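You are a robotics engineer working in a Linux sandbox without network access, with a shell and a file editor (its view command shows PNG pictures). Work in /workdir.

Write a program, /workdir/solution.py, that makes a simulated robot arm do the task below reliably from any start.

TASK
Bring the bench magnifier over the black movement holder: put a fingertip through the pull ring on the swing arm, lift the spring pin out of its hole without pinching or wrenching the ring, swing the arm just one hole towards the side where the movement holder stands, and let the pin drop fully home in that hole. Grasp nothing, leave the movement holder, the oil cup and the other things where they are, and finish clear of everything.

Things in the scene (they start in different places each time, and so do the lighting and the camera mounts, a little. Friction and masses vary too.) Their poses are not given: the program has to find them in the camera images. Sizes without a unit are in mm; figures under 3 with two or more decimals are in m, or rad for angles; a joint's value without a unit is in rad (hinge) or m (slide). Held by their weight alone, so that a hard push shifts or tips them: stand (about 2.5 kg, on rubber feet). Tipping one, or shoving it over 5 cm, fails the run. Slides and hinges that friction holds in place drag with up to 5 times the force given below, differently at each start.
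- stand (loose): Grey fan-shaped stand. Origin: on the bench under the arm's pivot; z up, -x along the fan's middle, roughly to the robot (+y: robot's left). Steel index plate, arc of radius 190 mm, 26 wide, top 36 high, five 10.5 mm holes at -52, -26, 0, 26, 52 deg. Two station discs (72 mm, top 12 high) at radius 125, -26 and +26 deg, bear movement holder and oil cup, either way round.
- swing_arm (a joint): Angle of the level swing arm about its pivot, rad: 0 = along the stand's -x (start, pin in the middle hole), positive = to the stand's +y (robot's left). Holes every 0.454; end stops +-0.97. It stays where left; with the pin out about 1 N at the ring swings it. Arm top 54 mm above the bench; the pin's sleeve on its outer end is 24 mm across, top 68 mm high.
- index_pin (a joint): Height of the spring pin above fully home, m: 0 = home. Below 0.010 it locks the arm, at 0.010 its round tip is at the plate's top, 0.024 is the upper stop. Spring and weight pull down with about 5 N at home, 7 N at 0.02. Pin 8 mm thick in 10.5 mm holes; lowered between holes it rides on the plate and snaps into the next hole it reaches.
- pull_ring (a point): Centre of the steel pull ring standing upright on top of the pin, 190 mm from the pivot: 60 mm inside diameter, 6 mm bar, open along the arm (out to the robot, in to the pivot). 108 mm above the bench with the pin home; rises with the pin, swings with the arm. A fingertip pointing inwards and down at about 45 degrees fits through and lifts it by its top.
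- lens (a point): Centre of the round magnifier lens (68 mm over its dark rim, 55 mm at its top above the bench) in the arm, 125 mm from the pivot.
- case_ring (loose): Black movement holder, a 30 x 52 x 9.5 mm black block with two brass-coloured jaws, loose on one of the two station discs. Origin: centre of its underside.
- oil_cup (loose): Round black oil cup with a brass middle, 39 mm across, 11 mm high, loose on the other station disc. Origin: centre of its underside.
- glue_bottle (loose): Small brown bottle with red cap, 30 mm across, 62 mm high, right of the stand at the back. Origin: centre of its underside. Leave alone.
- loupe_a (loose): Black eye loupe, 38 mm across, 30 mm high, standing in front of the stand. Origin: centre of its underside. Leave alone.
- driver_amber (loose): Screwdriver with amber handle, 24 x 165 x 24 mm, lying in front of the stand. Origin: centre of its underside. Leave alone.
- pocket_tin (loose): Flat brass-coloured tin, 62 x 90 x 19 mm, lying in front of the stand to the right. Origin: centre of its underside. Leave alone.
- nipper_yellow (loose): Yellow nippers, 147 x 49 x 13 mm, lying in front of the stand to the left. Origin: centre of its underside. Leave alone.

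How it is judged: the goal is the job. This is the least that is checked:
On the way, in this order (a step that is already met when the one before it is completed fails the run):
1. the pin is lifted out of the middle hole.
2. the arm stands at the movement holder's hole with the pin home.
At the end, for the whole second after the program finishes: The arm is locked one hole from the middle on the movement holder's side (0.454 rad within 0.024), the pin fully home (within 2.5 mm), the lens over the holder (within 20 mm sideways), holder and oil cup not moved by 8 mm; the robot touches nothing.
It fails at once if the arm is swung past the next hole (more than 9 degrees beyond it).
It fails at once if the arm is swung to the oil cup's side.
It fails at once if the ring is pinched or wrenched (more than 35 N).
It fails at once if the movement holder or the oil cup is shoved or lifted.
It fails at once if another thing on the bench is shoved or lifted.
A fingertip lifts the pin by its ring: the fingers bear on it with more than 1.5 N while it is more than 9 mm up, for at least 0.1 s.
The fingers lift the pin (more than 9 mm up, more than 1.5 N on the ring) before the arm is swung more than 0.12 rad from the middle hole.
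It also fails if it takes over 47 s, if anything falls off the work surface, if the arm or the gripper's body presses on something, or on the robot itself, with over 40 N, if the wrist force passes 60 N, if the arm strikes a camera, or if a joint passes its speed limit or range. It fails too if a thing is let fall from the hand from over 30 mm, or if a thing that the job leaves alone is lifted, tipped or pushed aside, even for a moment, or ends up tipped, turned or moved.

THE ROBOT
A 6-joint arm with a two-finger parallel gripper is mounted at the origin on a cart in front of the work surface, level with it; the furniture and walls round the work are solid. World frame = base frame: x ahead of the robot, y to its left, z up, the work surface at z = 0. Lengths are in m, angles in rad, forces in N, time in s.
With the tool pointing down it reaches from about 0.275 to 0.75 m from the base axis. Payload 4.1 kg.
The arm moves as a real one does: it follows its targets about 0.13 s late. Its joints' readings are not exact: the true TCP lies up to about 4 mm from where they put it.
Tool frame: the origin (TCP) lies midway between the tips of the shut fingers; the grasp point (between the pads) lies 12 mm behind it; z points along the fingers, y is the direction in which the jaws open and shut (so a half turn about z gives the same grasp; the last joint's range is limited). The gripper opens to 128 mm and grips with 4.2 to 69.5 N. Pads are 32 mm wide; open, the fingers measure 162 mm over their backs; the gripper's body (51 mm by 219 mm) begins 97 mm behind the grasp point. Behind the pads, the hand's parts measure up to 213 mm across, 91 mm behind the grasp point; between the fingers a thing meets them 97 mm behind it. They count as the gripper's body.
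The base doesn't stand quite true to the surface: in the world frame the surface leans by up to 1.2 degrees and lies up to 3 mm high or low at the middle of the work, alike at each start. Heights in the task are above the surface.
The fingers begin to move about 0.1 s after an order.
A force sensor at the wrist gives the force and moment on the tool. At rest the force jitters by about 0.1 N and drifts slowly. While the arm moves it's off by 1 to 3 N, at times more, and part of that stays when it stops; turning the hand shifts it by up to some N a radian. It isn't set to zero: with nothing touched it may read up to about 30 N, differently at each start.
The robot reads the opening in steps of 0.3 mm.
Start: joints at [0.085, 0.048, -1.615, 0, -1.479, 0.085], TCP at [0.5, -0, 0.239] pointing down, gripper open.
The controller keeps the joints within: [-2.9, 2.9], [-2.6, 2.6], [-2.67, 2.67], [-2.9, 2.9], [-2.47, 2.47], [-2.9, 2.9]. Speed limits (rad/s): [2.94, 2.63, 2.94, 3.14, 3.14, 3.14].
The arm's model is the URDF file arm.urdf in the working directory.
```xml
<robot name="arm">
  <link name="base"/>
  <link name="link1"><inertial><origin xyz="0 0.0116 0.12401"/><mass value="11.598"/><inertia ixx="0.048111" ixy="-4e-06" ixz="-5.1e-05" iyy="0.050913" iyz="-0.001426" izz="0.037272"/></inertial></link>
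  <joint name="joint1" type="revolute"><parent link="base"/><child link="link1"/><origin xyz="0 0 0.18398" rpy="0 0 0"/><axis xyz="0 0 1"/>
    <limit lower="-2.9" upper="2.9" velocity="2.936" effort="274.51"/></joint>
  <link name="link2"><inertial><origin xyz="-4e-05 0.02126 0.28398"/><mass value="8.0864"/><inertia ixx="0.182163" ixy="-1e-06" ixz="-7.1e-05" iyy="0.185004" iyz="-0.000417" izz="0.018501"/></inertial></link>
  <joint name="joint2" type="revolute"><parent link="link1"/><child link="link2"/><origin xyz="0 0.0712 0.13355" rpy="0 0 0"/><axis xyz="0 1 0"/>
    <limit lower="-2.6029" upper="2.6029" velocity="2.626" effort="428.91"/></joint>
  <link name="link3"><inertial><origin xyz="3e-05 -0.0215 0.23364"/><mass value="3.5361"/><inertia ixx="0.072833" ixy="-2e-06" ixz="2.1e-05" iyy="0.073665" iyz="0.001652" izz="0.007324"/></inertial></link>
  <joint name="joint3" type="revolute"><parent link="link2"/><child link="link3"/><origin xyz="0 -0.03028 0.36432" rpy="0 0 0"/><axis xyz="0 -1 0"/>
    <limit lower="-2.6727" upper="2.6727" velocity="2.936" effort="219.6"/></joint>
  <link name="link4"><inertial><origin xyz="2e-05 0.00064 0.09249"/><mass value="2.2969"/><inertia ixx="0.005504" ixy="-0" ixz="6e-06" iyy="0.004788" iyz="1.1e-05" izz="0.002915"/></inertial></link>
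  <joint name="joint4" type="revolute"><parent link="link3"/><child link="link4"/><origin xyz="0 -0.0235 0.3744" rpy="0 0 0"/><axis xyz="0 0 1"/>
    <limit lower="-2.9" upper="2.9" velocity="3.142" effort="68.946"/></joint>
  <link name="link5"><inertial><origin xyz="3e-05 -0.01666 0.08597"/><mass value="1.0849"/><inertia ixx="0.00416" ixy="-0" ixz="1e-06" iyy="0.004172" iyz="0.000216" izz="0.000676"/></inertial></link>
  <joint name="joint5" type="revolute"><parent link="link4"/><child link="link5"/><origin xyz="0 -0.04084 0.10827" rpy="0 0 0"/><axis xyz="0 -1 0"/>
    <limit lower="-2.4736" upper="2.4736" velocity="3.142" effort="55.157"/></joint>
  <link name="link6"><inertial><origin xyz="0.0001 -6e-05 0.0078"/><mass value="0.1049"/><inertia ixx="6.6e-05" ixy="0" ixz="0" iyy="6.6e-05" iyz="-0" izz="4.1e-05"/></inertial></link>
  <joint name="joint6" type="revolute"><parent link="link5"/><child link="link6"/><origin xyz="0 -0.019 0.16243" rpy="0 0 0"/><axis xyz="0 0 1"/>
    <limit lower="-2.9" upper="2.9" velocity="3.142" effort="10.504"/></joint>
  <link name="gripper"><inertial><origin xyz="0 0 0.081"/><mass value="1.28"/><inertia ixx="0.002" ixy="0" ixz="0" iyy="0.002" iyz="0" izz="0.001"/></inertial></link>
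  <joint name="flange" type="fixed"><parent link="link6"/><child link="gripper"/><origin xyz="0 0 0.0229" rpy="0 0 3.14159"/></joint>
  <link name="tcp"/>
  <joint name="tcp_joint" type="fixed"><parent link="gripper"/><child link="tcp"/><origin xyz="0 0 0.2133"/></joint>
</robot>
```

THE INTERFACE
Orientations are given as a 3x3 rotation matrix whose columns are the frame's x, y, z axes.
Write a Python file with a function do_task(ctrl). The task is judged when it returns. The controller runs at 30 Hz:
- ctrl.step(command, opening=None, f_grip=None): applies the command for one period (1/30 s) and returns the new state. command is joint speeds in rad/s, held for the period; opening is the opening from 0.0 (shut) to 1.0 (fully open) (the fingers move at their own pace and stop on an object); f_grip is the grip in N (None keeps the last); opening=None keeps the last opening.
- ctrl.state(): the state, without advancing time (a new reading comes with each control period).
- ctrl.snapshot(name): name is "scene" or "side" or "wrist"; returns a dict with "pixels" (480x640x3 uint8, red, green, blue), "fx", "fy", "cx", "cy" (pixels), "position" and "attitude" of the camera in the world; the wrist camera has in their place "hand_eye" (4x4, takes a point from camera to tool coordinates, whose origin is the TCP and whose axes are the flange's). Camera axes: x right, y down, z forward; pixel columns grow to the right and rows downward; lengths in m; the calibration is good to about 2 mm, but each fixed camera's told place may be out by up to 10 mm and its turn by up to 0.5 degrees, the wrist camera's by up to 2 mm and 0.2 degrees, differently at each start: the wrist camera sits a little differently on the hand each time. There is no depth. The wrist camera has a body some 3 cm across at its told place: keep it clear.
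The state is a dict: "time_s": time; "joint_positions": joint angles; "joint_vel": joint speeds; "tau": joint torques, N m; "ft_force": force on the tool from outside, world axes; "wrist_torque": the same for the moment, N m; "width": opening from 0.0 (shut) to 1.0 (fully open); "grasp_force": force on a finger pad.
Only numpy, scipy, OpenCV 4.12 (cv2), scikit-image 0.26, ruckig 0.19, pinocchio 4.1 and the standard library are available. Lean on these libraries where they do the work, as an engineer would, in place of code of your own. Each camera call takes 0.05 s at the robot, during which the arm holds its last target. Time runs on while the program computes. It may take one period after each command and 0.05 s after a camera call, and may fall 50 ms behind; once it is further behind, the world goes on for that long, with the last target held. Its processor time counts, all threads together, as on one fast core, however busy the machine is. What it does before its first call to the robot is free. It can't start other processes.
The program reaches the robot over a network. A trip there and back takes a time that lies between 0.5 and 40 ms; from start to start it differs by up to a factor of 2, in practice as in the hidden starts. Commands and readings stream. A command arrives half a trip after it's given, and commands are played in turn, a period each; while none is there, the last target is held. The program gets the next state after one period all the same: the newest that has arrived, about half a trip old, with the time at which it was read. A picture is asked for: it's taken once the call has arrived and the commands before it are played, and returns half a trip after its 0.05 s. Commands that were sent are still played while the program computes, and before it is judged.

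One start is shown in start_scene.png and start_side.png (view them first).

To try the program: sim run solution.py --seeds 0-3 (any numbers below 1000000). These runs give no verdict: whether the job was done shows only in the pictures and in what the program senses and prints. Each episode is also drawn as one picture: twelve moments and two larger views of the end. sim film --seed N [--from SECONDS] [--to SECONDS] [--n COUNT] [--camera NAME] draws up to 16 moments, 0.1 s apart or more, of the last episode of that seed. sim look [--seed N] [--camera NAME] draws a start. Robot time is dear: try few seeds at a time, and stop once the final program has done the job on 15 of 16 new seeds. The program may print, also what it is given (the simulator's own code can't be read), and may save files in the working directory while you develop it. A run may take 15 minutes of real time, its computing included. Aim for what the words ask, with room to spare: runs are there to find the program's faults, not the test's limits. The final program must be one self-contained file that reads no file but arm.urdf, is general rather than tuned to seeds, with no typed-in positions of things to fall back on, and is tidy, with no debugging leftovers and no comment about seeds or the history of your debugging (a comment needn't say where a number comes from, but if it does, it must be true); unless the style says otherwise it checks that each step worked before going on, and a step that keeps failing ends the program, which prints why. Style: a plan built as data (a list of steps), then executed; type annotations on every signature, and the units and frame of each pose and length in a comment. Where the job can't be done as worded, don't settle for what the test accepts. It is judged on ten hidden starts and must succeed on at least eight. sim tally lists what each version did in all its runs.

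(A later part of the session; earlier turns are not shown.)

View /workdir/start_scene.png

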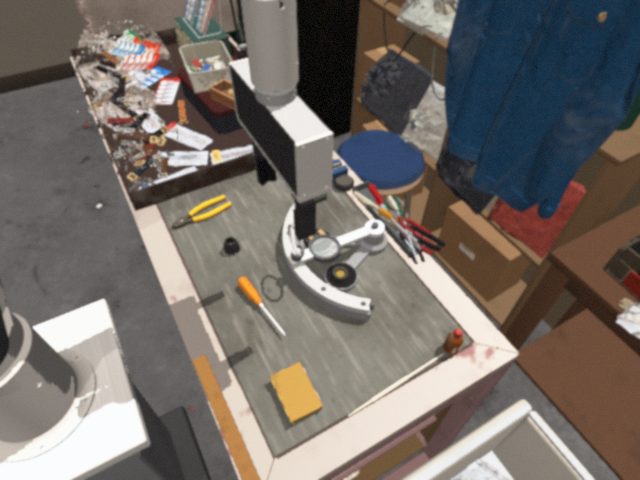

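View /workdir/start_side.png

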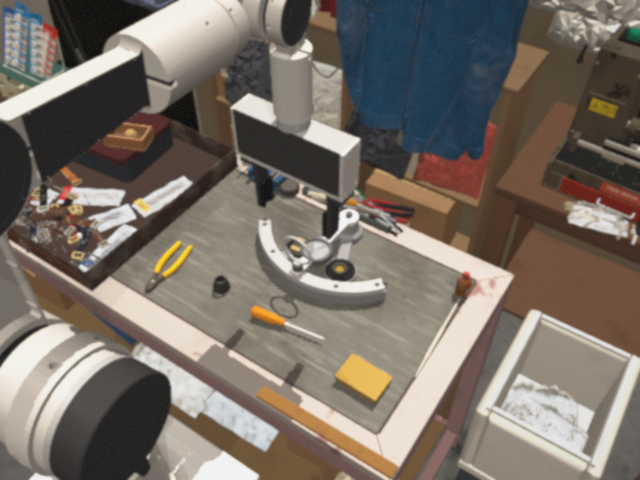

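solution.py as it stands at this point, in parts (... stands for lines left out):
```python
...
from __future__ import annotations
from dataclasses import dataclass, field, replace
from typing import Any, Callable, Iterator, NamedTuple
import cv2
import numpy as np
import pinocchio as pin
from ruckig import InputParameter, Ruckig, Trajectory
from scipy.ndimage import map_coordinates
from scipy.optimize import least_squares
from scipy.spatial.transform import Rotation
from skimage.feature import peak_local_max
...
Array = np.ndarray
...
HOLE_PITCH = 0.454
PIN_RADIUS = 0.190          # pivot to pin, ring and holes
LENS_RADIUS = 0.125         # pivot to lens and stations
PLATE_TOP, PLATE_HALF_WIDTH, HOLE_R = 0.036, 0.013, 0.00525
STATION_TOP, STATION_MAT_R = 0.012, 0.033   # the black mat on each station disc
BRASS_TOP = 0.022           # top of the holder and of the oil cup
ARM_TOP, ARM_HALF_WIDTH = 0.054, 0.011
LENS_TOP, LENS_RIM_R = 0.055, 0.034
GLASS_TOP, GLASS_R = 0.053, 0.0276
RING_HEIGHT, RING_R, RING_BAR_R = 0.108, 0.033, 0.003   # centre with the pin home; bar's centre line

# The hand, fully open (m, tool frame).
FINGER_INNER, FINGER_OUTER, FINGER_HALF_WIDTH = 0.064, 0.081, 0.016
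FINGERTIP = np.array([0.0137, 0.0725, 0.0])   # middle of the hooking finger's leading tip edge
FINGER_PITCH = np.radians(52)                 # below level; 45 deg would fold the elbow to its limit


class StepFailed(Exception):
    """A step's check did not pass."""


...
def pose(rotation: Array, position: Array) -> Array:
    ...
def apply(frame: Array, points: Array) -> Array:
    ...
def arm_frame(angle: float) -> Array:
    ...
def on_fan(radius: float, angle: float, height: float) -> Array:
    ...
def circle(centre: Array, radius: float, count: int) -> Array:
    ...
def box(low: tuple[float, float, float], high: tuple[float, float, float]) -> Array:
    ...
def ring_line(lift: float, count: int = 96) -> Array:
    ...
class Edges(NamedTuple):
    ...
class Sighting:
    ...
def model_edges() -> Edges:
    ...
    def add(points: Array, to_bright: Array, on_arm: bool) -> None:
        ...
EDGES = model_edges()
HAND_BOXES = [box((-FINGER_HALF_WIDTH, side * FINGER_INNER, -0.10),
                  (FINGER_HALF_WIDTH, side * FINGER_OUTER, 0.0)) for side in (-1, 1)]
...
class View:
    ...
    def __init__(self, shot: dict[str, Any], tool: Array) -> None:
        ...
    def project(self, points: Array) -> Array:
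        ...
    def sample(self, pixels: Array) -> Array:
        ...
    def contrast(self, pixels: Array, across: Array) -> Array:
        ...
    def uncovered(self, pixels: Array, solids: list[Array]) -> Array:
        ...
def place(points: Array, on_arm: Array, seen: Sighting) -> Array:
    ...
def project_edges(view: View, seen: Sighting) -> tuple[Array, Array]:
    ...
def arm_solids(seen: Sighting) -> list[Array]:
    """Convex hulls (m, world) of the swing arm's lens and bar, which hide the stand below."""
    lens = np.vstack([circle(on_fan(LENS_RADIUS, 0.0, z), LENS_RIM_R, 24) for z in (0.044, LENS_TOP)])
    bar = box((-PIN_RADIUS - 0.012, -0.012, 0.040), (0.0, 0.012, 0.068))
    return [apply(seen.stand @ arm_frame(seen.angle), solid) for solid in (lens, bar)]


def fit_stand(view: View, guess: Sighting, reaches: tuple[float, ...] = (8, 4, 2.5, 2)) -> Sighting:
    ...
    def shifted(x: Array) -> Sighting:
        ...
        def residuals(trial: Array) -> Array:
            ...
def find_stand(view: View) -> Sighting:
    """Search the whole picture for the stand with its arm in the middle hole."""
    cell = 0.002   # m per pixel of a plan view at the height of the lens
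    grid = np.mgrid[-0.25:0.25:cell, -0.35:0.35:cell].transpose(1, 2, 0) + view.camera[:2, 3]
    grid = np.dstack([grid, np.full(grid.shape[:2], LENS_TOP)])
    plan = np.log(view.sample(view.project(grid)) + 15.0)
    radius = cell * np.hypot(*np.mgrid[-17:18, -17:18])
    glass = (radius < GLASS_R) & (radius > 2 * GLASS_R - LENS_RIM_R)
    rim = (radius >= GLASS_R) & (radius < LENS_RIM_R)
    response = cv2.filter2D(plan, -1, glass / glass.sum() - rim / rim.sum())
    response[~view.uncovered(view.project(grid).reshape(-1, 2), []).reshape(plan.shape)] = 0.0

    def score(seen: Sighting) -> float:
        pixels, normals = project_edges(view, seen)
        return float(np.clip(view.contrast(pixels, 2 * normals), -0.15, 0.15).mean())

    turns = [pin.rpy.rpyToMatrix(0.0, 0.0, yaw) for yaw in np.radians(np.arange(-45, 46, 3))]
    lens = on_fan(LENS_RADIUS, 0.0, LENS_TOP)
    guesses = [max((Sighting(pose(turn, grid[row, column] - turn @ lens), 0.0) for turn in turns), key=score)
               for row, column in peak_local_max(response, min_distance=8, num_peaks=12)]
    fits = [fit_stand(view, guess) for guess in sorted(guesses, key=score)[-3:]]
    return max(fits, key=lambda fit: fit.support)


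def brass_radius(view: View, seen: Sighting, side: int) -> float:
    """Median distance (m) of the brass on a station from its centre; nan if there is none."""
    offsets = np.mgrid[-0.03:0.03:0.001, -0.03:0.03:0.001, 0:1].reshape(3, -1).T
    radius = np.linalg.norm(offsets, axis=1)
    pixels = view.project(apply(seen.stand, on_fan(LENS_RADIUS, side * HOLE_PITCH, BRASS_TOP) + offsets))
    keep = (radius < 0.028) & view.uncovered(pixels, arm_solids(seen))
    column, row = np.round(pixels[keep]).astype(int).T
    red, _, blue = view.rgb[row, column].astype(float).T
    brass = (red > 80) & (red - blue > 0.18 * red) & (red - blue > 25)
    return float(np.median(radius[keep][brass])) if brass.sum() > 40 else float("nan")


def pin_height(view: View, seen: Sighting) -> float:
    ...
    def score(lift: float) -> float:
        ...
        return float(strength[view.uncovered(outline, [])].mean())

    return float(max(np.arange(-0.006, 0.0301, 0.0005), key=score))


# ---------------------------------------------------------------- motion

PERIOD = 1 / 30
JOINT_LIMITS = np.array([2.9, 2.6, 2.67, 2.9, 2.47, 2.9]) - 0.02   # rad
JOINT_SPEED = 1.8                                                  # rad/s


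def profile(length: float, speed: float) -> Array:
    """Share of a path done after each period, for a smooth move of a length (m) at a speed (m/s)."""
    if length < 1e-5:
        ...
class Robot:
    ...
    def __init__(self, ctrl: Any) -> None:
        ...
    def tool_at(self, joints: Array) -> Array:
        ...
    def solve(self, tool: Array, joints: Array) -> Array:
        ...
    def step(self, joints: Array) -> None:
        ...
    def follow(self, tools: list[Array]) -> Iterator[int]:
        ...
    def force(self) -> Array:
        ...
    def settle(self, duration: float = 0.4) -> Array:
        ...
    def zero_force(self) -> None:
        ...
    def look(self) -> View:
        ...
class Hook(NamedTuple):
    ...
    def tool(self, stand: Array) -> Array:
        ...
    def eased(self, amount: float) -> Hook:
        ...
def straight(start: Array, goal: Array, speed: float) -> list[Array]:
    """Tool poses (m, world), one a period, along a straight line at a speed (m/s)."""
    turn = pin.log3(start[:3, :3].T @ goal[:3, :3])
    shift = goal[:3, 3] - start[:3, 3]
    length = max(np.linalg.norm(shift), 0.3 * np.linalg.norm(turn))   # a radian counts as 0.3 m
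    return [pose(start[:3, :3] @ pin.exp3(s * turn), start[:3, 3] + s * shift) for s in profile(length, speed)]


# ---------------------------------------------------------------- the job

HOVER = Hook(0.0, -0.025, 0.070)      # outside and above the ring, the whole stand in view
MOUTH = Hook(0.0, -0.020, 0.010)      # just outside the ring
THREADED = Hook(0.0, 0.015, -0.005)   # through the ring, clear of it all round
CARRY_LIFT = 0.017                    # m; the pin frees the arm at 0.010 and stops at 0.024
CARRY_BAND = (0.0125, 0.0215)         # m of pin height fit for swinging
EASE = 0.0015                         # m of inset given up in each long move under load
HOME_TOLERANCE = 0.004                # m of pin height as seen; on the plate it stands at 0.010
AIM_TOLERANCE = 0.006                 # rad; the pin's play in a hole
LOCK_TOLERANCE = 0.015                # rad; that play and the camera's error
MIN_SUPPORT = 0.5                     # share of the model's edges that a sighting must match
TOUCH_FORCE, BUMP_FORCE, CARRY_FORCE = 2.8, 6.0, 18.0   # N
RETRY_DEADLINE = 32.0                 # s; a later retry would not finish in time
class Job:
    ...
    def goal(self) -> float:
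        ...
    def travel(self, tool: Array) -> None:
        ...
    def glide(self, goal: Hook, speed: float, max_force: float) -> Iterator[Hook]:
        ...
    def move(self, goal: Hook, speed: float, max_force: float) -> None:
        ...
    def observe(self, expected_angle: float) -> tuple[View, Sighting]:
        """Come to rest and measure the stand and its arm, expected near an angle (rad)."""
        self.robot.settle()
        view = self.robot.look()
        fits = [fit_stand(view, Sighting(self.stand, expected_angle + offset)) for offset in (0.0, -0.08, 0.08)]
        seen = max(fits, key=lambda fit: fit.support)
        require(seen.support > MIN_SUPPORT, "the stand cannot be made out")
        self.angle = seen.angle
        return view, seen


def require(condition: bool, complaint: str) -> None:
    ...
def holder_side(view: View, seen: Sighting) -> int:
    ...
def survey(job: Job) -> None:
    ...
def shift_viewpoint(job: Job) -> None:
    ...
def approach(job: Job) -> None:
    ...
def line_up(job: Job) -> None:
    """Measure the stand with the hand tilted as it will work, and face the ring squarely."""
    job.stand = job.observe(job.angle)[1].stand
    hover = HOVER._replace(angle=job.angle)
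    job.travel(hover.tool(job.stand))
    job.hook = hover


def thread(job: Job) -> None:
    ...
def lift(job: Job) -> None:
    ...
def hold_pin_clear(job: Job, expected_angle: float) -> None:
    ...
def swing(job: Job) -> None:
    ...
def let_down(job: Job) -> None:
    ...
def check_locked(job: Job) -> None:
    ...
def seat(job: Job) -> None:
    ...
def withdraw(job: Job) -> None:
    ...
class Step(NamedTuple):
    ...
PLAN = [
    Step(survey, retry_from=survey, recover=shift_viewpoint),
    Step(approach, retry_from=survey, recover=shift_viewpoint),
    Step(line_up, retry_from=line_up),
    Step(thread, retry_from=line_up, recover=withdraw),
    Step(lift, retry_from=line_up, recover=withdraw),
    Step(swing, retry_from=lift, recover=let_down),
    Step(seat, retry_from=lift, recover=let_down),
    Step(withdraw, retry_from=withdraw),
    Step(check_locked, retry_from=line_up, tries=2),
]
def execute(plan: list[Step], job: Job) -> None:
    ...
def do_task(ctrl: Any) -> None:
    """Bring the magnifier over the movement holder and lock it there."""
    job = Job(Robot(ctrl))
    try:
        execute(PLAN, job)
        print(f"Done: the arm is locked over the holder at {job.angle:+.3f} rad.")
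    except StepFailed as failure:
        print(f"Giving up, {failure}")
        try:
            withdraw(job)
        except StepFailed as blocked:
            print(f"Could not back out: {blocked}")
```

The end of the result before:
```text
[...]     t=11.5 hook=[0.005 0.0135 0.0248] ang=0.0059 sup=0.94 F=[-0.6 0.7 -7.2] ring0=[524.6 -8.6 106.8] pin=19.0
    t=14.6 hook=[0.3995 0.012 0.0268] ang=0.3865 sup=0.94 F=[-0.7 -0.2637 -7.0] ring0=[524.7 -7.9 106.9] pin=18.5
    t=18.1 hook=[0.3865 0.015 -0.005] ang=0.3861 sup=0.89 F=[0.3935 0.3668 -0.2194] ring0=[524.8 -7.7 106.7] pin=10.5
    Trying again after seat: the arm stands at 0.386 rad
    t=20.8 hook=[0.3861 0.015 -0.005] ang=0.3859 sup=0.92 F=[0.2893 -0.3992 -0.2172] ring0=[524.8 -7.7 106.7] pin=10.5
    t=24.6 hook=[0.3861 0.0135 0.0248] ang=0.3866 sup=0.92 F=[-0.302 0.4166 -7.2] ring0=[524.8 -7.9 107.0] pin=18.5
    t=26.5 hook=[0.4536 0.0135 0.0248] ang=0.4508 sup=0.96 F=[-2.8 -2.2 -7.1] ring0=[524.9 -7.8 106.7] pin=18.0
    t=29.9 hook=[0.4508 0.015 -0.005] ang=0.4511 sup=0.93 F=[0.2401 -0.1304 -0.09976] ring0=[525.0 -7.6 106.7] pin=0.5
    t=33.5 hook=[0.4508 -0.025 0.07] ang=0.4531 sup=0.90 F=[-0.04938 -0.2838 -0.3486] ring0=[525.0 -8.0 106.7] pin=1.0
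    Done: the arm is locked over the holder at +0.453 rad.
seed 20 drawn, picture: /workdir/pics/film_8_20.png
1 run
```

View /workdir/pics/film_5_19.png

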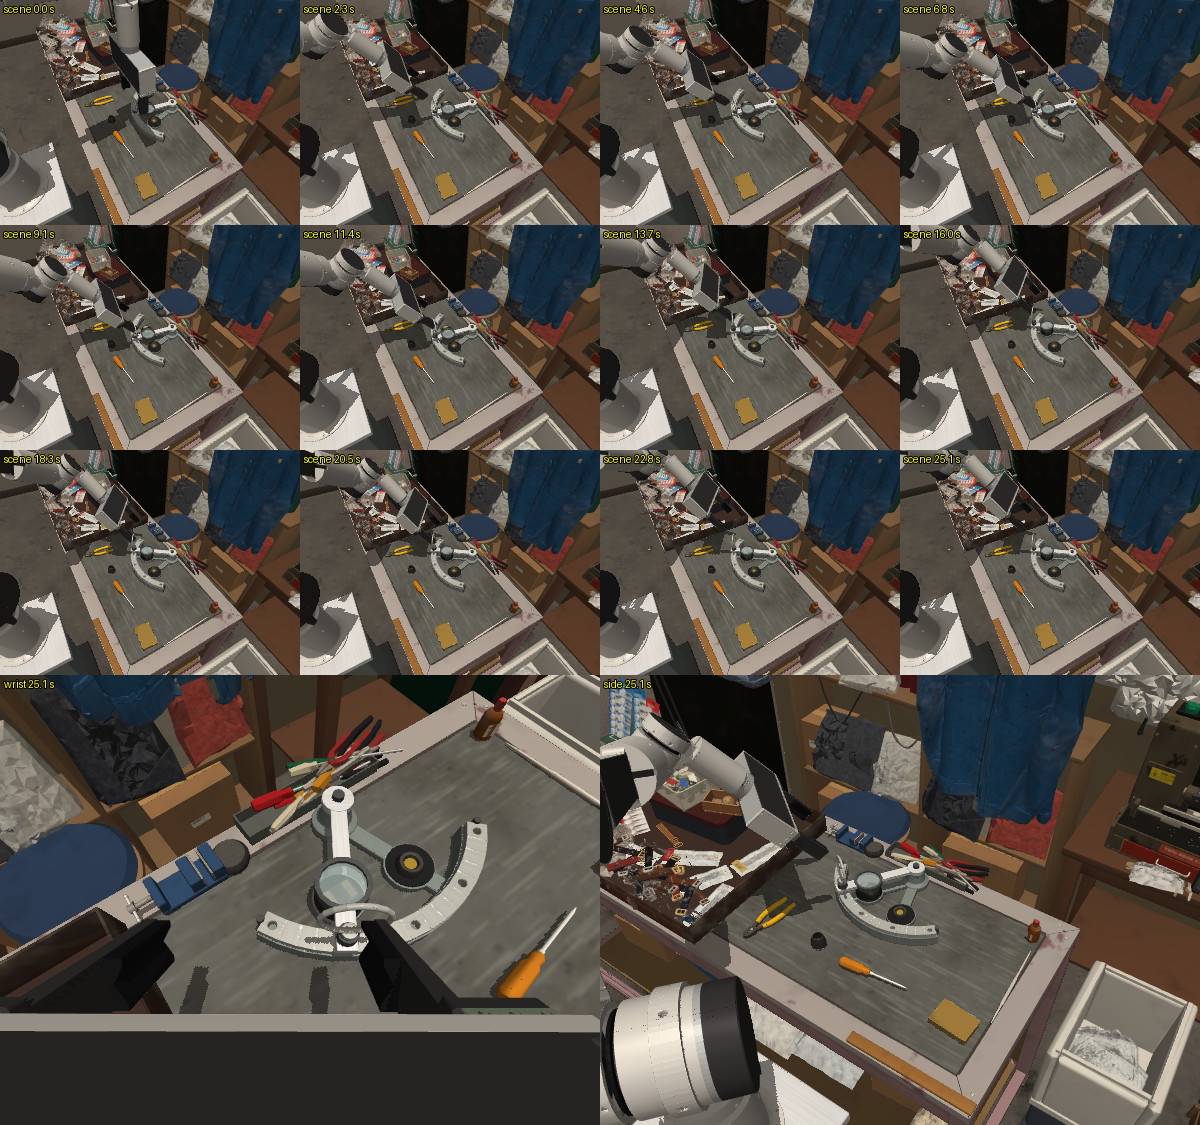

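```bash
cd /workdir; python - <<'E'
s=open('solution.py').read()
def rep(a,b):
    global s
    assert s.count(a)==1,a
    s=s.replace(a,b)
rep("    job.hook = hover\n","    job.hook = hover\n    job.robot.zero_force()\n")
rep('''mm high")
''','''mm high")
    print(f"Locked: arm at {seen.angle:+.3f} rad, pin {1e3 * height:.1f} mm from home.")
''')
rep('''        print(f"Done: the arm is locked over the holder at {job.angle:+.3f} rad.")
''','''        print("Done: the lens is over the movement holder and the hand is clear.")
''')
rep("# below level; 45 deg would fold the elbow to its limit","# rad below level; 45 deg would fold the elbow to its limit")
rep("PERIOD = 1 / 30\n","PERIOD = 1 / 30                                                    # s\n")
rep("# ---------------------------------------------------------------- the job\n\n","# ---------------------------------------------------------------- the job\n\n# Places of the fingertip (rad, m, m; see Hook).\n")
rep("through the ring, clear of it all round\n","through the ring, clear of it all round\n\n")
rep("""    grid = np.mgrid[-0.25:0.25:cell, -0.35:0.35:cell].transpose(1, 2, 0) + view.camera[:2, 3]
""","""    grid = np.mgrid[-0.25:0.25:cell, -0.35:0.35:cell].transpose(1, 2, 0) + view.camera[:2, 3]   # m, world
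""")
rep("Search the whole picture for the stand with its arm in the middle hole.","Search the bench under the camera for the stand, with its arm in the middle hole.")
rep("""    offsets = np.mgrid[-0.03:0.03:0.001, -0.03:0.03:0.001, 0:1].reshape(3, -1).T
""","""    offsets = np.mgrid[-0.03:0.03:0.001, -0.03:0.03:0.001, 0:1].reshape(3, -1).T   # m, stand frame
""")
rep("""        fits = [fit_stand(view, Sighting(self.stand, expected_angle + offset)) for offset in (0.0, -0.08, 0.08)]
""","""        fits = [fit_stand(view, Sighting(self.stand, expected_angle + offset))
                for offset in (0.0, -0.08, 0.08)]
""")
rep("Convex hulls (m, world) of the swing arm's lens and bar, which hide the stand below.","Convex hulls (m, world) of the swing arm's lens and bar, which hide the stand below.")
open('solution.py','w').write(s)
E
python -m pyflakes solution.py 2>&1 | head; sed -n '/- the job/,$p' solution.py; sim run solution.py --seeds 1000-1007
```

```text
# ---------------------------------------------------------------- the job

# Places of the fingertip (rad, m, m; see Hook).
HOVER = Hook(0.0, -0.025, 0.070)      # outside and above the ring, the whole stand in view
MOUTH = Hook(0.0, -0.020, 0.010)      # just outside the ring
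THREADED = Hook(0.0, 0.015, -0.005)   # through the ring, clear of it all round

CARRY_LIFT = 0.017                    # m; the pin frees the arm at 0.010 and stops at 0.024
CARRY_BAND = (0.0125, 0.0215)         # m of pin height fit for swinging
EASE = 0.0015                         # m of inset given up in each long move under load
HOME_TOLERANCE = 0.004                # m of pin height as seen; on the plate it stands at 0.010
AIM_TOLERANCE = 0.006                 # rad; the pin's play in a hole
LOCK_TOLERANCE = 0.015                # rad; that play and the camera's error
MIN_SUPPORT = 0.5                     # share of the model's edges that a sighting must match
TOUCH_FORCE, BUMP_FORCE, CARRY_FORCE = 2.8, 6.0, 18.0   # N
RETRY_DEADLINE = 32.0                 # s; a later retry would not finish in time


@dataclass
class Job:
    """The robot and what has been learnt so far."""
    robot: Robot
    stand: Array = field(default_factory=lambda: np.eye(4))   # stand frame in the world (m)
    hook: Hook | None = None    # commanded place of the fingertip, once it is by the ring
    angle: float = 0.0          # the arm's angle as last seen (rad)
    side: int = 0               # +1 if the holder is on the stand's +y, else -1
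    carrying: bool = False      # the finger may be bearing the ring

    @property
    def goal(self) -> float:
        """Arm angle (rad) of the holder's hole."""
        return self.side * HOLE_PITCH

    def travel(self, tool: Array) -> None:
        """Move in a straight line through free space to a tool pose (m, world)."""
        robot = self.robot
        for _ in robot.follow(straight(robot.tool_at(robot.target), tool, 0.15)):
            require(np.linalg.norm(robot.force()) < 2 * BUMP_FORCE, "the hand struck something")

    def glide(self, goal: Hook, speed: float, max_force: float) -> Iterator[Hook]:
        """Move the fingertip round the pivot at a speed (m/s), failing above max_force (N)."""
        start, change = np.array(self.hook), np.subtract(goal, self.hook)
        hooks = [Hook(*(start + s * change))
                 for s in profile(np.linalg.norm(change * [PIN_RADIUS, 1, 1]), speed)]
        relief = np.linalg.norm(self.robot.force()) + 2.0   # a move that starts loaded may back off
        for index in self.robot.follow([hook.tool(self.stand) for hook in hooks]):
            self.hook = hooks[index]
            load = np.linalg.norm(self.robot.force())
            require(load < max(max_force, relief), f"the finger met {load:.0f} N")
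            yield self.hook

    def move(self, goal: Hook, speed: float, max_force: float) -> None:
        """Glide all the way to a goal."""
        for _ in self.glide(goal, speed, max_force):
            pass

    def observe(self, expected_angle: float) -> tuple[View, Sighting]:
        """Come to rest and measure the stand and its arm, expected near an angle (rad)."""
        self.robot.settle()
        view = self.robot.look()
        fits = [fit_stand(view, Sighting(self.stand, expected_angle + offset))
                for offset in (0.0, -0.08, 0.08)]
        seen = max(fits, key=lambda fit: fit.support)
        require(seen.support > MIN_SUPPORT, "the stand cannot be made out")
        self.angle = seen.angle
        return view, seen


def require(condition: bool, complaint: str) -> None:
    """Fail the current step unless the condition holds."""
    if not condition:
        raise StepFailed(complaint)


def holder_side(view: View, seen: Sighting) -> int:
    """+1 or -1: the holder's brass jaws lie far from its station's centre, the cup's brass on it."""
    left, right = (brass_radius(view, seen, side) for side in (1, -1))
    require(abs(left - right) > 0.004 and max(left, right) > 0.012, "cannot tell the holder from the oil cup")
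    return 1 if left > right else -1


def survey(job: Job) -> None:
    """Find the stand and the holder's side from above."""
    job.robot.zero_force()
    view = job.robot.look()
    seen = find_stand(view)
    require(seen.support > MIN_SUPPORT, "the stand is not in view")
    job.stand, job.side = seen.stand, holder_side(view, seen)


def shift_viewpoint(job: Job) -> None:
    """Move the camera, and the hand's shadow, forward and up for another look."""
    job.travel(pose(np.eye(3), [0.04, 0.0, 0.03]) @ job.robot.tool_at(job.robot.target))


def approach(job: Job) -> None:
    """Tilt the hand in front of the ring, and check from there that the arm is in the middle hole."""
    job.travel(HOVER.tool(job.stand))
    _, seen = job.observe(0.0)
    require(abs(seen.angle) < 2 * LOCK_TOLERANCE, "the arm is not in the middle hole")
    job.stand = seen.stand


def line_up(job: Job) -> None:
    """Measure the stand with the hand tilted as it will work, and face the ring squarely."""
    job.stand = job.observe(job.angle)[1].stand
    hover = HOVER._replace(angle=job.angle)
    job.travel(hover.tool(job.stand))
    job.hook = hover
    job.robot.zero_force()


def thread(job: Job) -> None:
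    """Put the fingertip through the ring without touching it."""
    job.move(MOUTH._replace(angle=job.angle), 0.08, BUMP_FORCE)
    job.robot.zero_force()
    job.move(THREADED._replace(angle=job.angle), 0.04, BUMP_FORCE)
    require(np.linalg.norm(job.robot.settle()) < TOUCH_FORCE, "the finger is against the ring")


def lift(job: Job) -> None:
    """Rise until the ring's top is felt, then draw the pin clear of the plate."""
    job.robot.zero_force()
    resting = np.clip(pin_height(*job.observe(job.angle)), 0.0, 0.010)   # m; home or on the plate
    job.carrying = True
    for hook in job.glide(job.hook._replace(height=THREADED.height + 0.032), 0.010, CARRY_FORCE):
        if job.robot.force()[2] < -TOUCH_FORCE:
            break
    else:
        raise StepFailed("the finger did not meet the ring")
    job.move(hook._replace(height=hook.height + CARRY_LIFT - resting).eased(EASE), 0.015, CARRY_FORCE)
    hold_pin_clear(job, job.angle)


def hold_pin_clear(job: Job, expected_angle: float) -> None:
    """Check that the ring hangs on the finger, and trim the pin's height into the carrying band."""
    for _ in range(3):
        height = pin_height(*job.observe(expected_angle))
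        require(job.robot.force()[2] < -TOUCH_FORCE, "the ring is not on the finger")
        if CARRY_BAND[0] <= height <= CARRY_BAND[1]:
            return
        trim = np.clip(CARRY_LIFT - height, -0.004, 0.004)
        job.move(job.hook._replace(height=job.hook.height + trim), 0.015, CARRY_FORCE)
    raise StepFailed("the pin will not stay clear of the plate")


def swing(job: Job) -> None:
    """Carry the ring round until the camera shows the pin over the holder's hole."""
    for _ in range(6):
        error = job.goal - job.angle
        if abs(error) < AIM_TOLERANCE:
            return
        aim = np.clip(job.hook.angle + error, job.goal - 0.1, job.goal + 0.1)
        if abs(error) > 0.1:
            job.move(job.hook._replace(angle=aim).eased(EASE), 0.035, CARRY_FORCE)
        else:
            job.move(job.hook._replace(angle=aim), 0.015, CARRY_FORCE)
        hold_pin_clear(job, job.goal)
    require(abs(job.goal - job.angle) < LOCK_TOLERANCE, "the arm does not come to the hole")


def let_down(job: Job) -> None:
    """Lower the finger until the ring is off it, then centre it in the ring."""
    free = THREADED._replace(angle=job.hook.angle).eased(THREADED.inset - job.hook.inset + EASE)
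    job.move(free._replace(height=free.height + 0.004), 0.015, CARRY_FORCE)
    job.move(THREADED._replace(angle=job.angle), 0.02, CARRY_FORCE)
    job.carrying = False


def check_locked(job: Job) -> None:
    """The camera must show the arm at the holder's hole with the pin down."""
    view, seen = job.observe(job.goal)
    height = pin_height(view, seen)
    require(abs(seen.angle - job.goal) < LOCK_TOLERANCE, f"the arm stands at {seen.angle:.3f} rad")
    require(height < HOME_TOLERANCE, f"the pin stands {1e3 * height:.0f} mm high")
    print(f"Locked: arm at {seen.angle:+.3f} rad, pin {1e3 * height:.1f} mm from home.")


def seat(job: Job) -> None:
    """Let the spring take the pin home."""
    let_down(job)
    check_locked(job)


def withdraw(job: Job) -> None:
    """Set the ring down if it is carried, draw the fingertip out and rise clear of everything."""
    if job.hook is None:
        return
    if job.carrying:
        let_down(job)
    if job.hook.inset > MOUTH.inset + 0.001:
        job.move(MOUTH._replace(angle=job.hook.angle), 0.04, CARRY_FORCE)
    job.move(HOVER._replace(angle=job.hook.angle), 0.08, CARRY_FORCE)
    require(np.linalg.norm(job.robot.settle()) < BUMP_FORCE, "the hand is still touching something")


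class Step(NamedTuple):
    """One step of the plan; after a failure, recover runs and the plan resumes at retry_from."""
    action: Callable[[Job], None]
    retry_from: Callable[[Job], None]
    recover: Callable[[Job], None] | None = None
    tries: int = 3


PLAN = [
    Step(survey, retry_from=survey, recover=shift_viewpoint),
    Step(approach, retry_from=survey, recover=shift_viewpoint),
    Step(line_up, retry_from=line_up),
    Step(thread, retry_from=line_up, recover=withdraw),
    Step(lift, retry_from=line_up, recover=withdraw),
    Step(swing, retry_from=lift, recover=let_down),
    Step(seat, retry_from=lift, recover=let_down),
    Step(withdraw, retry_from=withdraw),
    Step(check_locked, retry_from=line_up, tries=2),
]


def execute(plan: list[Step], job: Job) -> None:
    """Run the steps in order, retrying those whose check fails."""
    actions = [step.action for step in plan]
    failures = [0] * len(plan)
    index = 0
    while index < len(plan):
        step = plan[index]
        try:
            step.action(job)
            index += 1
        except StepFailed as failure:
            report = f"{step.action.__name__}: {failure}"
            failures[index] += 1
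            require(failures[index] < step.tries and job.robot.state["time_s"] < RETRY_DEADLINE, report)
            print(f"Trying again after {report}")
            if step.recover is not None:
                step.recover(job)
            index = actions.index(step.retry_from)


def do_task(ctrl: Any) -> None:
    """Bring the magnifier over the movement holder and lock it there."""
    job = Job(Robot(ctrl))
    try:
        execute(PLAN, job)
        print("Done: the lens is over the movement holder and the hand is clear.")
    except StepFailed as failure:
        print(f"Giving up, {failure}")
        try:
            withdraw(job)
        except StepFailed as blocked:
            print(f"Could not back out: {blocked}")
seed 1000: ran (24.9 s, 0.11 s of it while the program computed)
  peaks (forces smoothed over 0.04 s; joint_speed as a share of its limit): {'wrist_N': 10.62, 'joint_speed': 0.36}
  printed:
    Locked: arm at -0.454 rad, pin -1.0 mm from home.
    Locked: arm at -0.454 rad, pin 0.5 mm from home.
    Done: the lens is over the movement holder and the hand is clear.
seed 1001: ran (24.23 s, 0.1 s of it while the program computed)
  peaks (forces smoothed over 0.04 s; joint_speed as a share of its limit): {'wrist_N': 8.85, 'joint_speed': 0.29}
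  printed:
    Locked: arm at -0.452 rad, pin -0.5 mm from home.
    Locked: arm at -0.452 rad, pin 0.0 mm from home.
    Done: the lens is over the movement holder and the hand is clear.
seed 1002: ran (24.92 s, 0.15 s of it while the program computed)
  peaks (forces smoothed over 0.04 s; joint_speed as a share of its limit): {'wrist_N': 7.38, 'joint_speed': 0.25}
  printed:
    Locked: arm at +0.453 rad, pin -0.5 mm from home.
    Locked: arm at +0.453 rad, pin -1.0 mm from home.
    Done: the lens is over the movement holder and the hand is clear.
seed 1003: ran (25.17 s, 0.12 s of it while the program computed)
  peaks (forces smoothed over 0.04 s; joint_speed as a share of its limit): {'wrist_N': 8.3, 'joint_speed': 0.29}
  printed:
    Locked: arm at -0.457 rad, pin -1.0 mm from home.
    Locked: arm at -0.458 rad, pin 0.5 mm from home.
    Done: the lens is over the movement holder and the hand is clear.
seed 1004: ran (25.02 s, 0.16 s of it while the program computed)
  peaks (forces smoothed over 0.04 s; joint_speed as a share of its limit): {'wrist_N': 7.32, 'joint_speed': 0.24}
  printed:
    Locked: arm at +0.455 rad, pin -0.5 mm from home.
    Locked: arm at +0.453 rad, pin 0.0 mm from home.
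    Done: the lens is over the movement holder and the hand is clear.
seed 1005: ran (24.57 s, 0.14 s of it while the program computed)
  peaks (forces smoothed over 0.04 s; joint_speed as a share of its limit): {'wrist_N': 7.75, 'joint_speed': 0.28}
  printed:
    Locked: arm at +0.453 rad, pin 0.5 mm from home.
    Locked: arm at +0.453 rad, pin 0.5 mm from home.
    Done: the lens is over the movement holder and the hand is clear.
seed 1006: ran (24.82 s, 0.17 s of it while the program computed)
  peaks (forces smoothed over 0.04 s; joint_speed as a share of its limit): {'wrist_N': 10.25, 'joint_speed': 0.36}
  printed:
    Locked: arm at -0.455 rad, pin -0.5 mm from home.
    Locked: arm at -0.456 rad, pin -1.0 mm from home.
    Done: the lens is over the movement holder and the hand is clear.
seed 1007: ran (24.54 s, 0.16 s of it while the program computed)
  peaks (forces smoothed over 0.04 s; joint_speed as a share of its limit): {'wrist_N': 7.38, 'joint_speed': 0.4}
  printed:
    Locked: arm at +0.453 rad, pin 0.0 mm from home.
    Locked: arm at +0.454 rad, pin 0.0 mm from home.
    Done: the lens is over the movement holder and the hand is clear.
seed 1000 drawn, picture: /workdir/pics/film_16_1000.png
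seed 1001 drawn, picture: /workdir/pics/film_16_1001.png
seed 1002 drawn, picture: /workdir/pics/film_16_1002.png
seed 1003 drawn, picture: /workdir/pics/film_16_1003.png
seed 1004 drawn, picture: /workdir/pics/film_16_1004.png
seed 1005 drawn, picture: /workdir/pics/film_16_1005.png
seed 1006 drawn, picture: /workdir/pics/film_16_1006.png
seed 1007 drawn, picture: /workdir/pics/film_16_1007.png
8 run
```

```bash
cd /workdir; sim run solution.py --seeds 1008-1015 | grep -v drawn; sim tally | tail -20; python - <<'E'
import cv2,glob,numpy as np
ims=[]
for s in range(1000,1016):
    im=cv2.imread(glob.glob(f"pics/film_*_{s}.png")[0]);a=im[765:985,230:510];b=im[820:1100,700:1090];b=cv2.resize(b,(306,220),interpolation=cv2.INTER_AREA)
    t=(255*(np.hstack([a,b])/255.)**.75).astype(np.uint8);cv2.putText(t,str(s),(4,16),0,.55,(0,255,255),2);ims.append(t)
ims+=[ims[0]*0]*2
cv2.imwrite("dev/m.png",np.vstack([np.hstack(ims[i*3:i*3+3]) for i in range(6)]))
E
```

View /workdir/dev/m.png

```text
seed 1008: ran (24.9 s, 0.16 s of it while the program computed)
  peaks (forces smoothed over 0.04 s; joint_speed as a share of its limit): {'wrist_N': 7.82, 'joint_speed': 0.26}
  printed:
    Locked: arm at +0.453 rad, pin 1.0 mm from home.
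    Locked: arm at +0.452 rad, pin 0.5 mm from home.
    Done: the lens is over the movement holder and the hand is clear.
seed 1009: ran (25.31 s, 0.22 s of it while the program computed)
  peaks (forces smoothed over 0.04 s; joint_speed as a share of its limit): {'wrist_N': 7.32, 'joint_speed': 0.29}
  printed:
    Locked: arm at +0.454 rad, pin 0.0 mm from home.
    Locked: arm at +0.454 rad, pin 0.5 mm from home.
    Done: the lens is over the movement holder and the hand is clear.
seed 1010: ran (25.22 s, 0.33 s of it while the program computed)
  peaks (forces smoothed over 0.04 s; joint_speed as a share of its limit): {'wrist_N': 7.95, 'joint_speed': 0.29}
  printed:
    Locked: arm at +0.454 rad, pin 0.5 mm from home.
    Locked: arm at +0.453 rad, pin 0.5 mm from home.
    Done: the lens is over the movement holder and the hand is clear.
seed 1011: ran (25.34 s, 0.22 s of it while the program computed)
  peaks (forces smoothed over 0.04 s; joint_speed as a share of its limit): {'wrist_N': 8.0, 'joint_speed': 0.39}
  printed:
    Locked: arm at +0.454 rad, pin 0.5 mm from home.
    Locked: arm at +0.454 rad, pin 0.5 mm from home.
    Done: the lens is over the movement holder and the hand is clear.
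seed 1012: ran (25.32 s, 0.16 s of it while the program computed)
  peaks (forces smoothed over 0.04 s; joint_speed as a share of its limit): {'wrist_N': 8.15, 'joint_speed': 0.24}
  printed:
    Locked: arm at +0.454 rad, pin 1.0 mm from home.
    Locked: arm at +0.455 rad, pin 1.0 mm from home.
    Done: the lens is over the movement holder and the hand is clear.
seed 1013: ran (26.09 s, 0.29 s of it while the program computed)
  peaks (forces smoothed over 0.04 s; joint_speed as a share of its limit): {'wrist_N': 10.18, 'joint_speed': 0.35}
  printed:
    Locked: arm at -0.459 rad, pin 1.0 mm from home.
    Locked: arm at -0.461 rad, pin 1.0 mm from home.
    Done: the lens is over the movement holder and the hand is clear.
seed 1014: ran (25.52 s, 0.29 s of it while the program computed)
  peaks (forces smoothed over 0.04 s; joint_speed as a share of its limit): {'wrist_N': 7.6, 'joint_speed': 0.28}
  printed:
    Locked: arm at +0.453 rad, pin 0.5 mm from home.
    Locked: arm at +0.453 rad, pin -1.0 mm from home.
    Done: the lens is over the movement holder and the hand is clear.
seed 1015: ran (26.04 s, 0.23 s of it while the program computed)
  peaks (forces smoothed over 0.04 s; joint_speed as a share of its limit): {'wrist_N': 10.17, 'joint_speed': 0.39}
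  printed:
    Locked: arm at -0.458 rad, pin -0.5 mm from home.
    Locked: arm at -0.458 rad, pin 0.5 mm from home.
    Done: the lens is over the movement holder and the hand is clear.
8 run
version 1, dev/probe.py: 1 runs, on seeds 0; peak wrist force 0 N, highest fall 0 mm, largest shift of a thing to be left alone 0 mm
version 2, dev/collect.py: 2 runs, on seeds 0-1; peak wrist force 1 N, highest fall 0 mm, largest shift of a thing to be left alone 0 mm
version 3, dev/logged.py: 1 runs, on seeds 0; peak wrist force 10 N, highest fall 0 mm, largest shift of a thing to be left alone 0 mm
version 4, dev/logged.py: 3 runs, on seeds 3,14,19; peak wrist force 9 N, highest fall 0 mm, largest shift of a thing to be left alone 0 mm
version 5, dev/miss.py: 1 runs, on seeds 20; peak wrist force 8 N, highest fall 0 mm, largest shift of a thing to be left alone 0 mm
version 6, solution.py as it stands: 16 runs, on seeds 1000-1015; peak wrist force 11 N, highest fall 0 mm, largest shift of a thing to be left alone 1 mm
```

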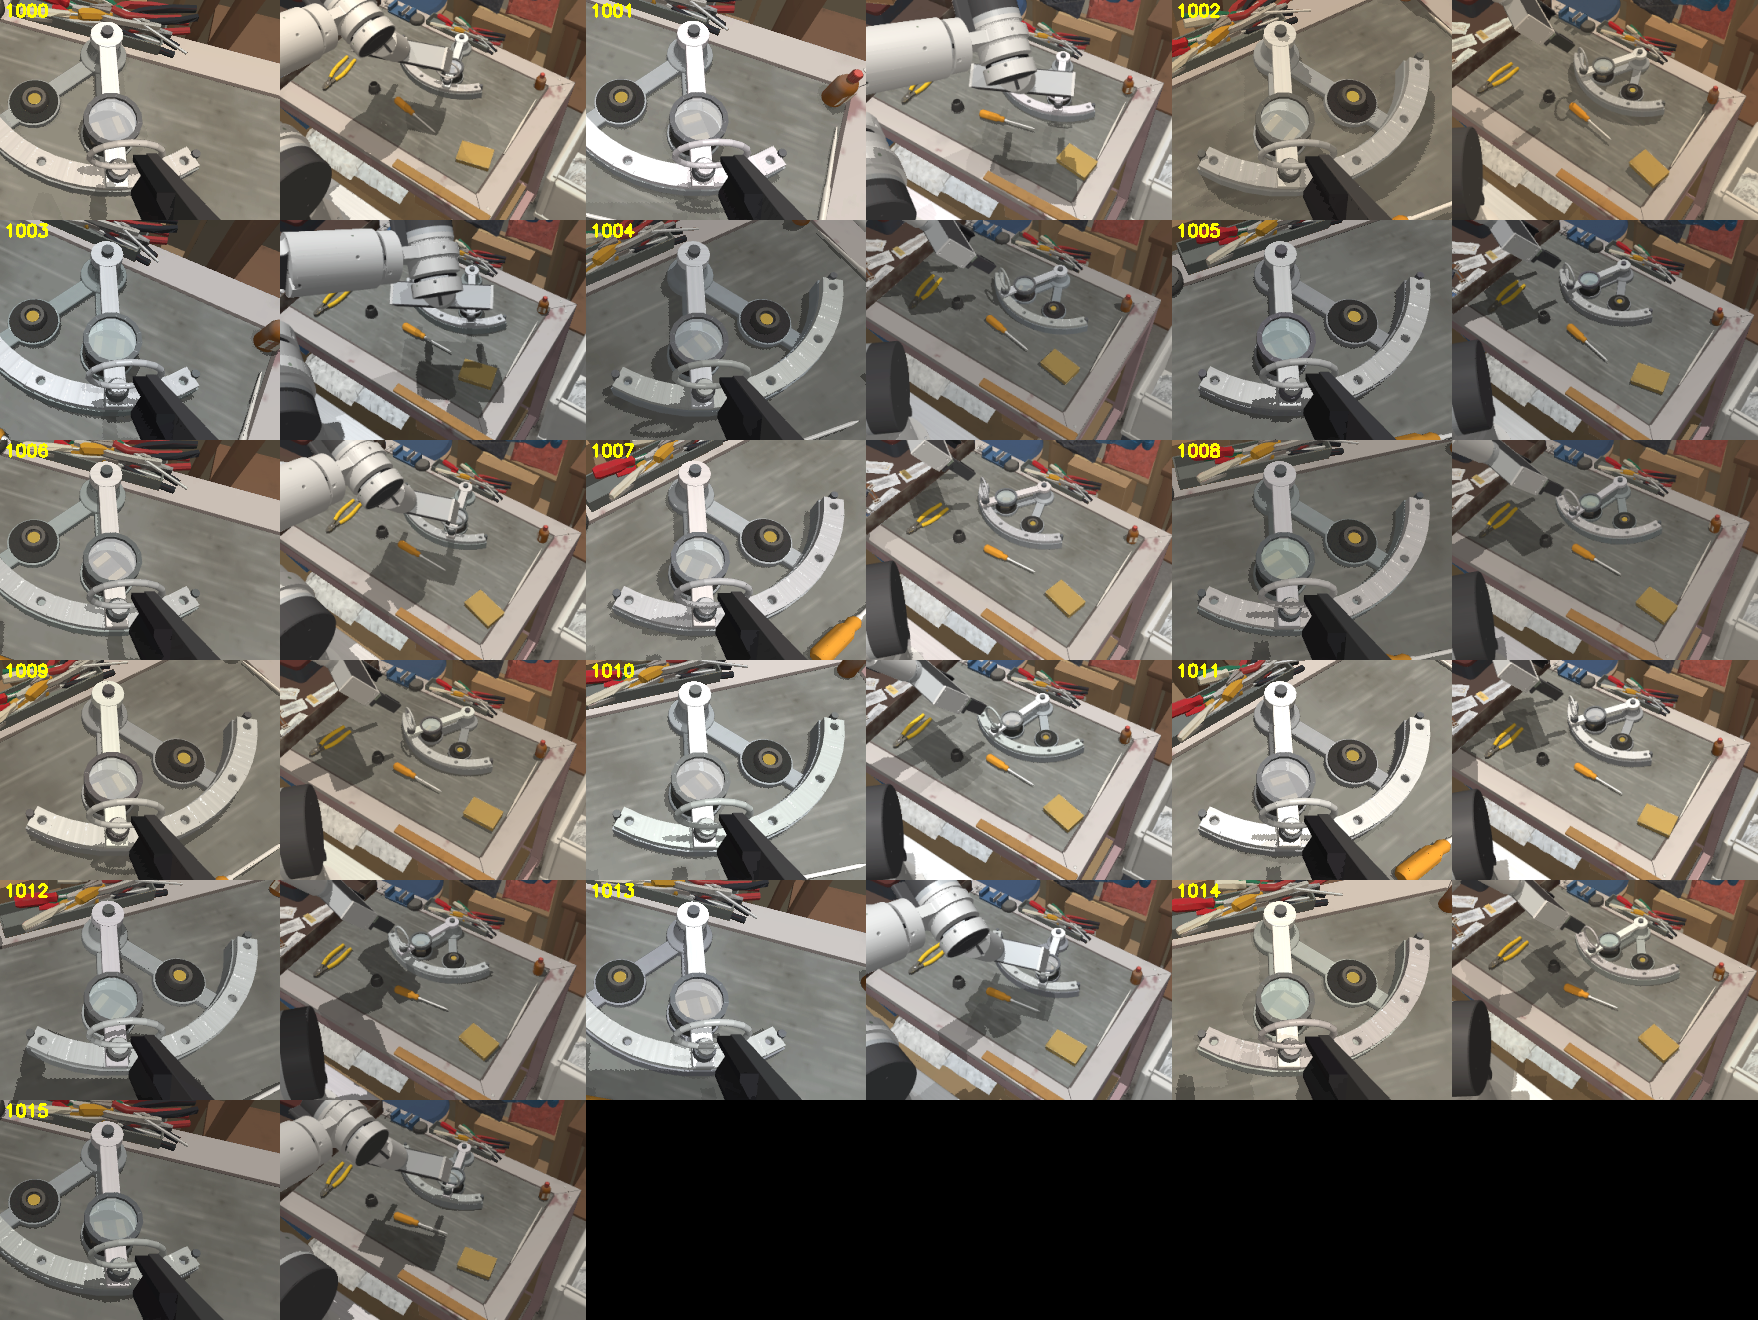

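```bash
cd /workdir; for s in $(seq 1000 1015); do p=$(sim film --seed $s --n 2 --camera scene | grep -o '/workdir/pics/[^ ]*png'); cp $p dev/f_$s.png; done; python - <<'E'
import cv2
print(cv2.imread('dev/f_1000.png').shape)
E
```

View /workdir/dev/f_1013.png

```text
(450, 1200, 3)
```

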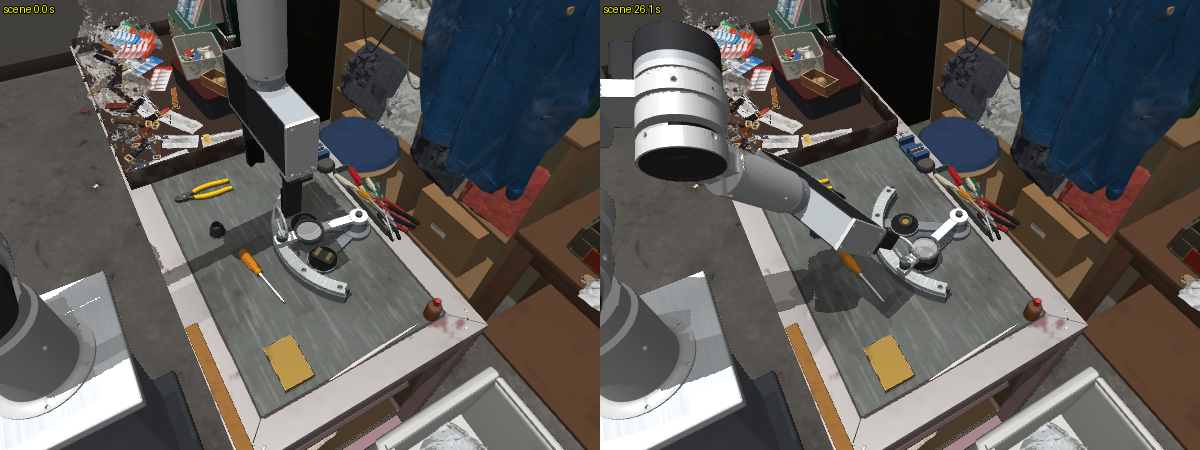

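```bash
cd /workdir; python - <<'E'
import cv2,numpy as np
o=[]
for s in range(1000,1016):
    im=cv2.imread(f'dev/f_{s}.png');d=cv2.absdiff(im[:,:600],im[:,600:])[160:410,160:460]
    d=cv2.resize(np.clip(d.astype(int)*4,0,255).astype(np.uint8),None,fx=1.5,fy=1.5);cv2.putText(d,str(s),(4,365),0,.55,(0,255,255),2);o.append(d)
cv2.imwrite('dev/m.png',np.vstack([np.hstack(o[i*4:i*4+4]) for i in range(4)]))
E
```

View /workdir/dev/m.png

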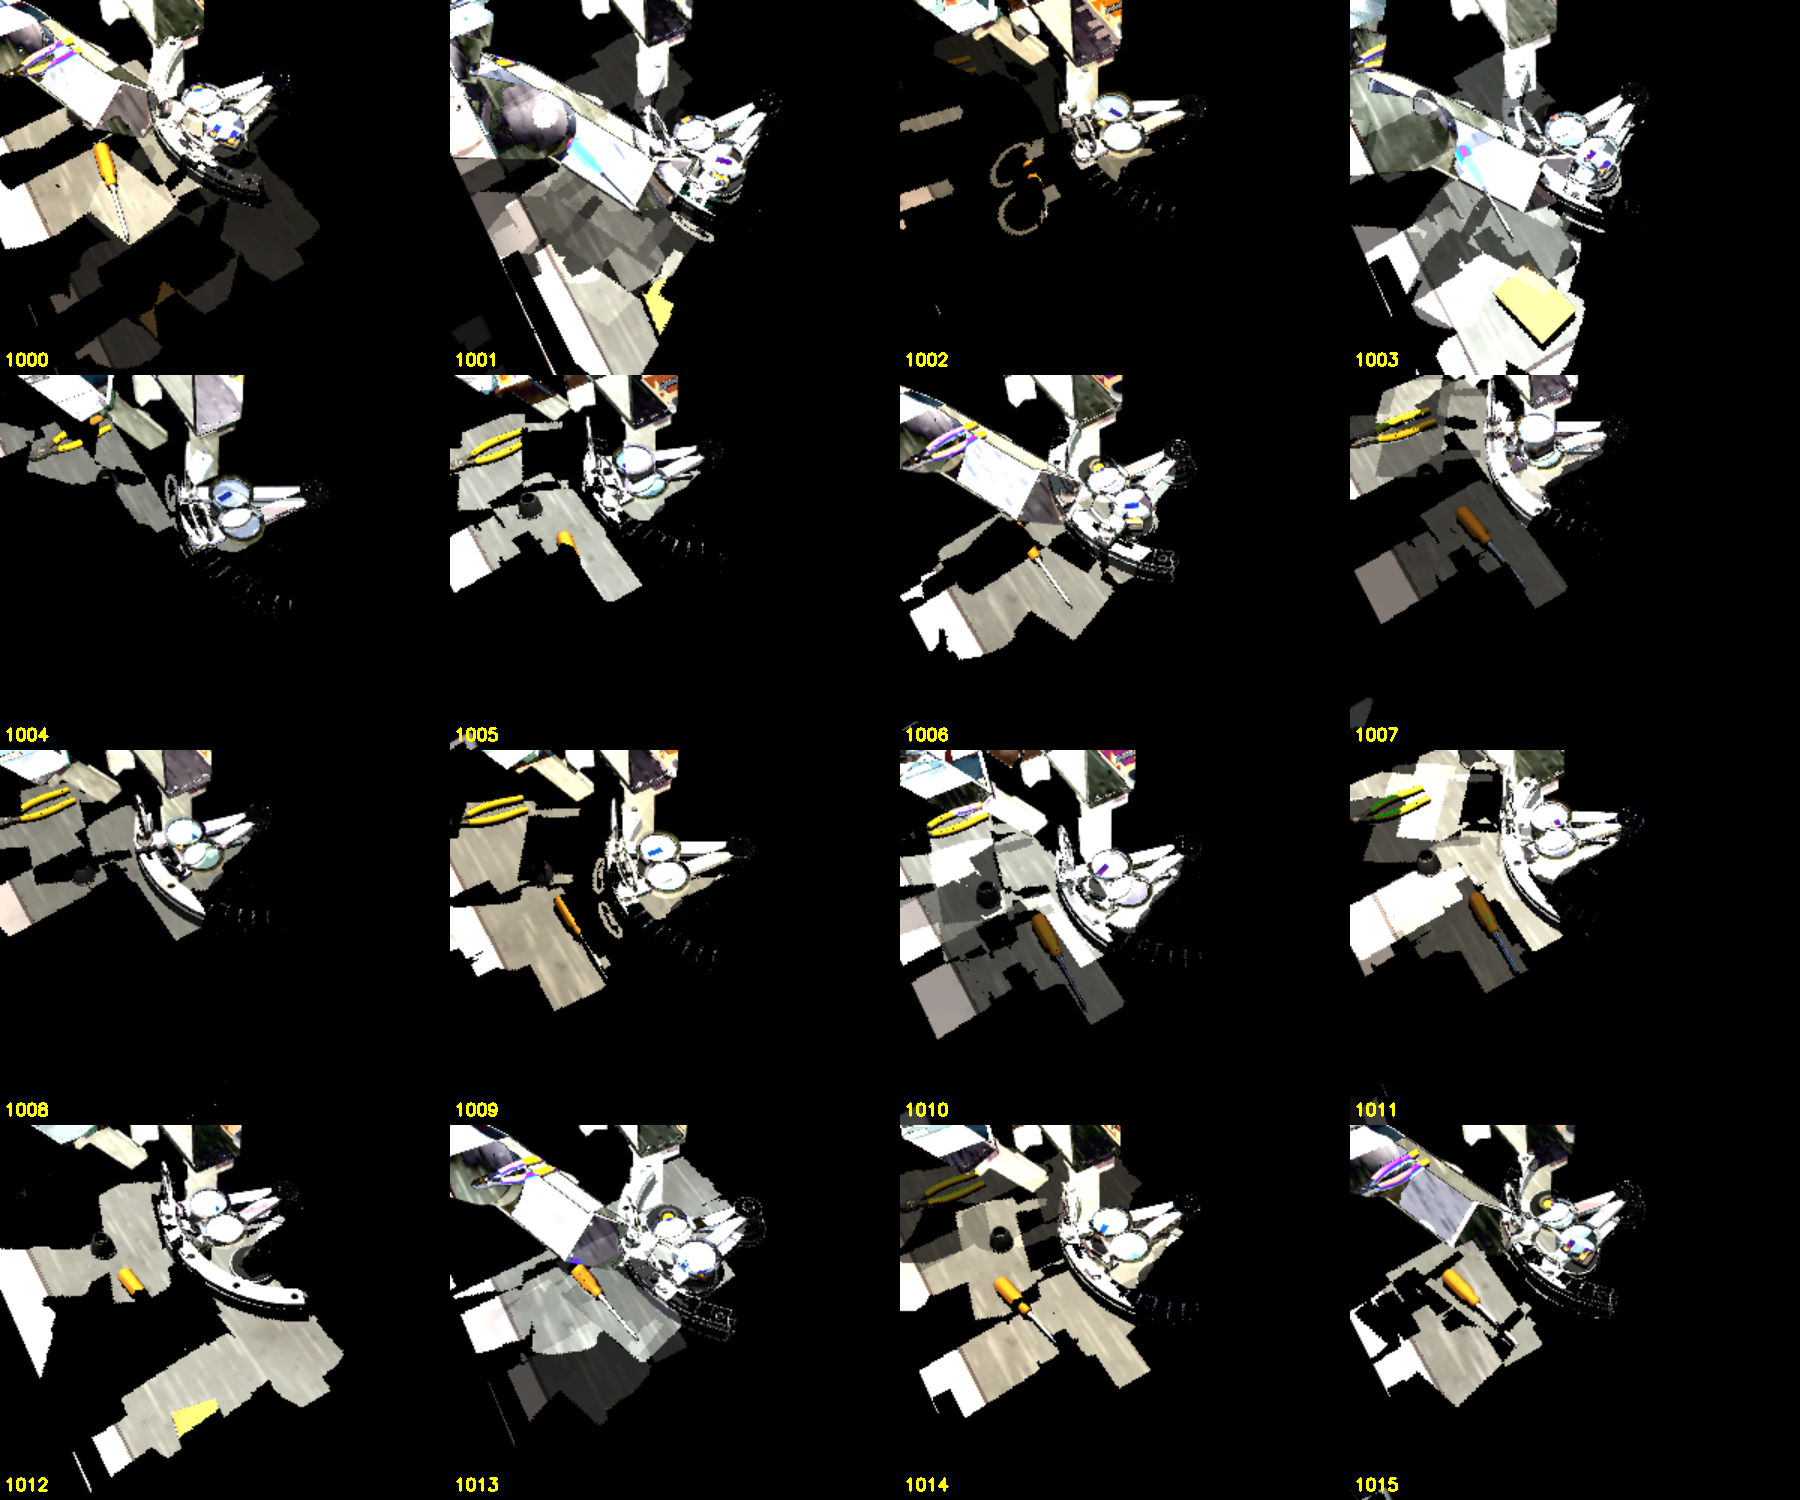

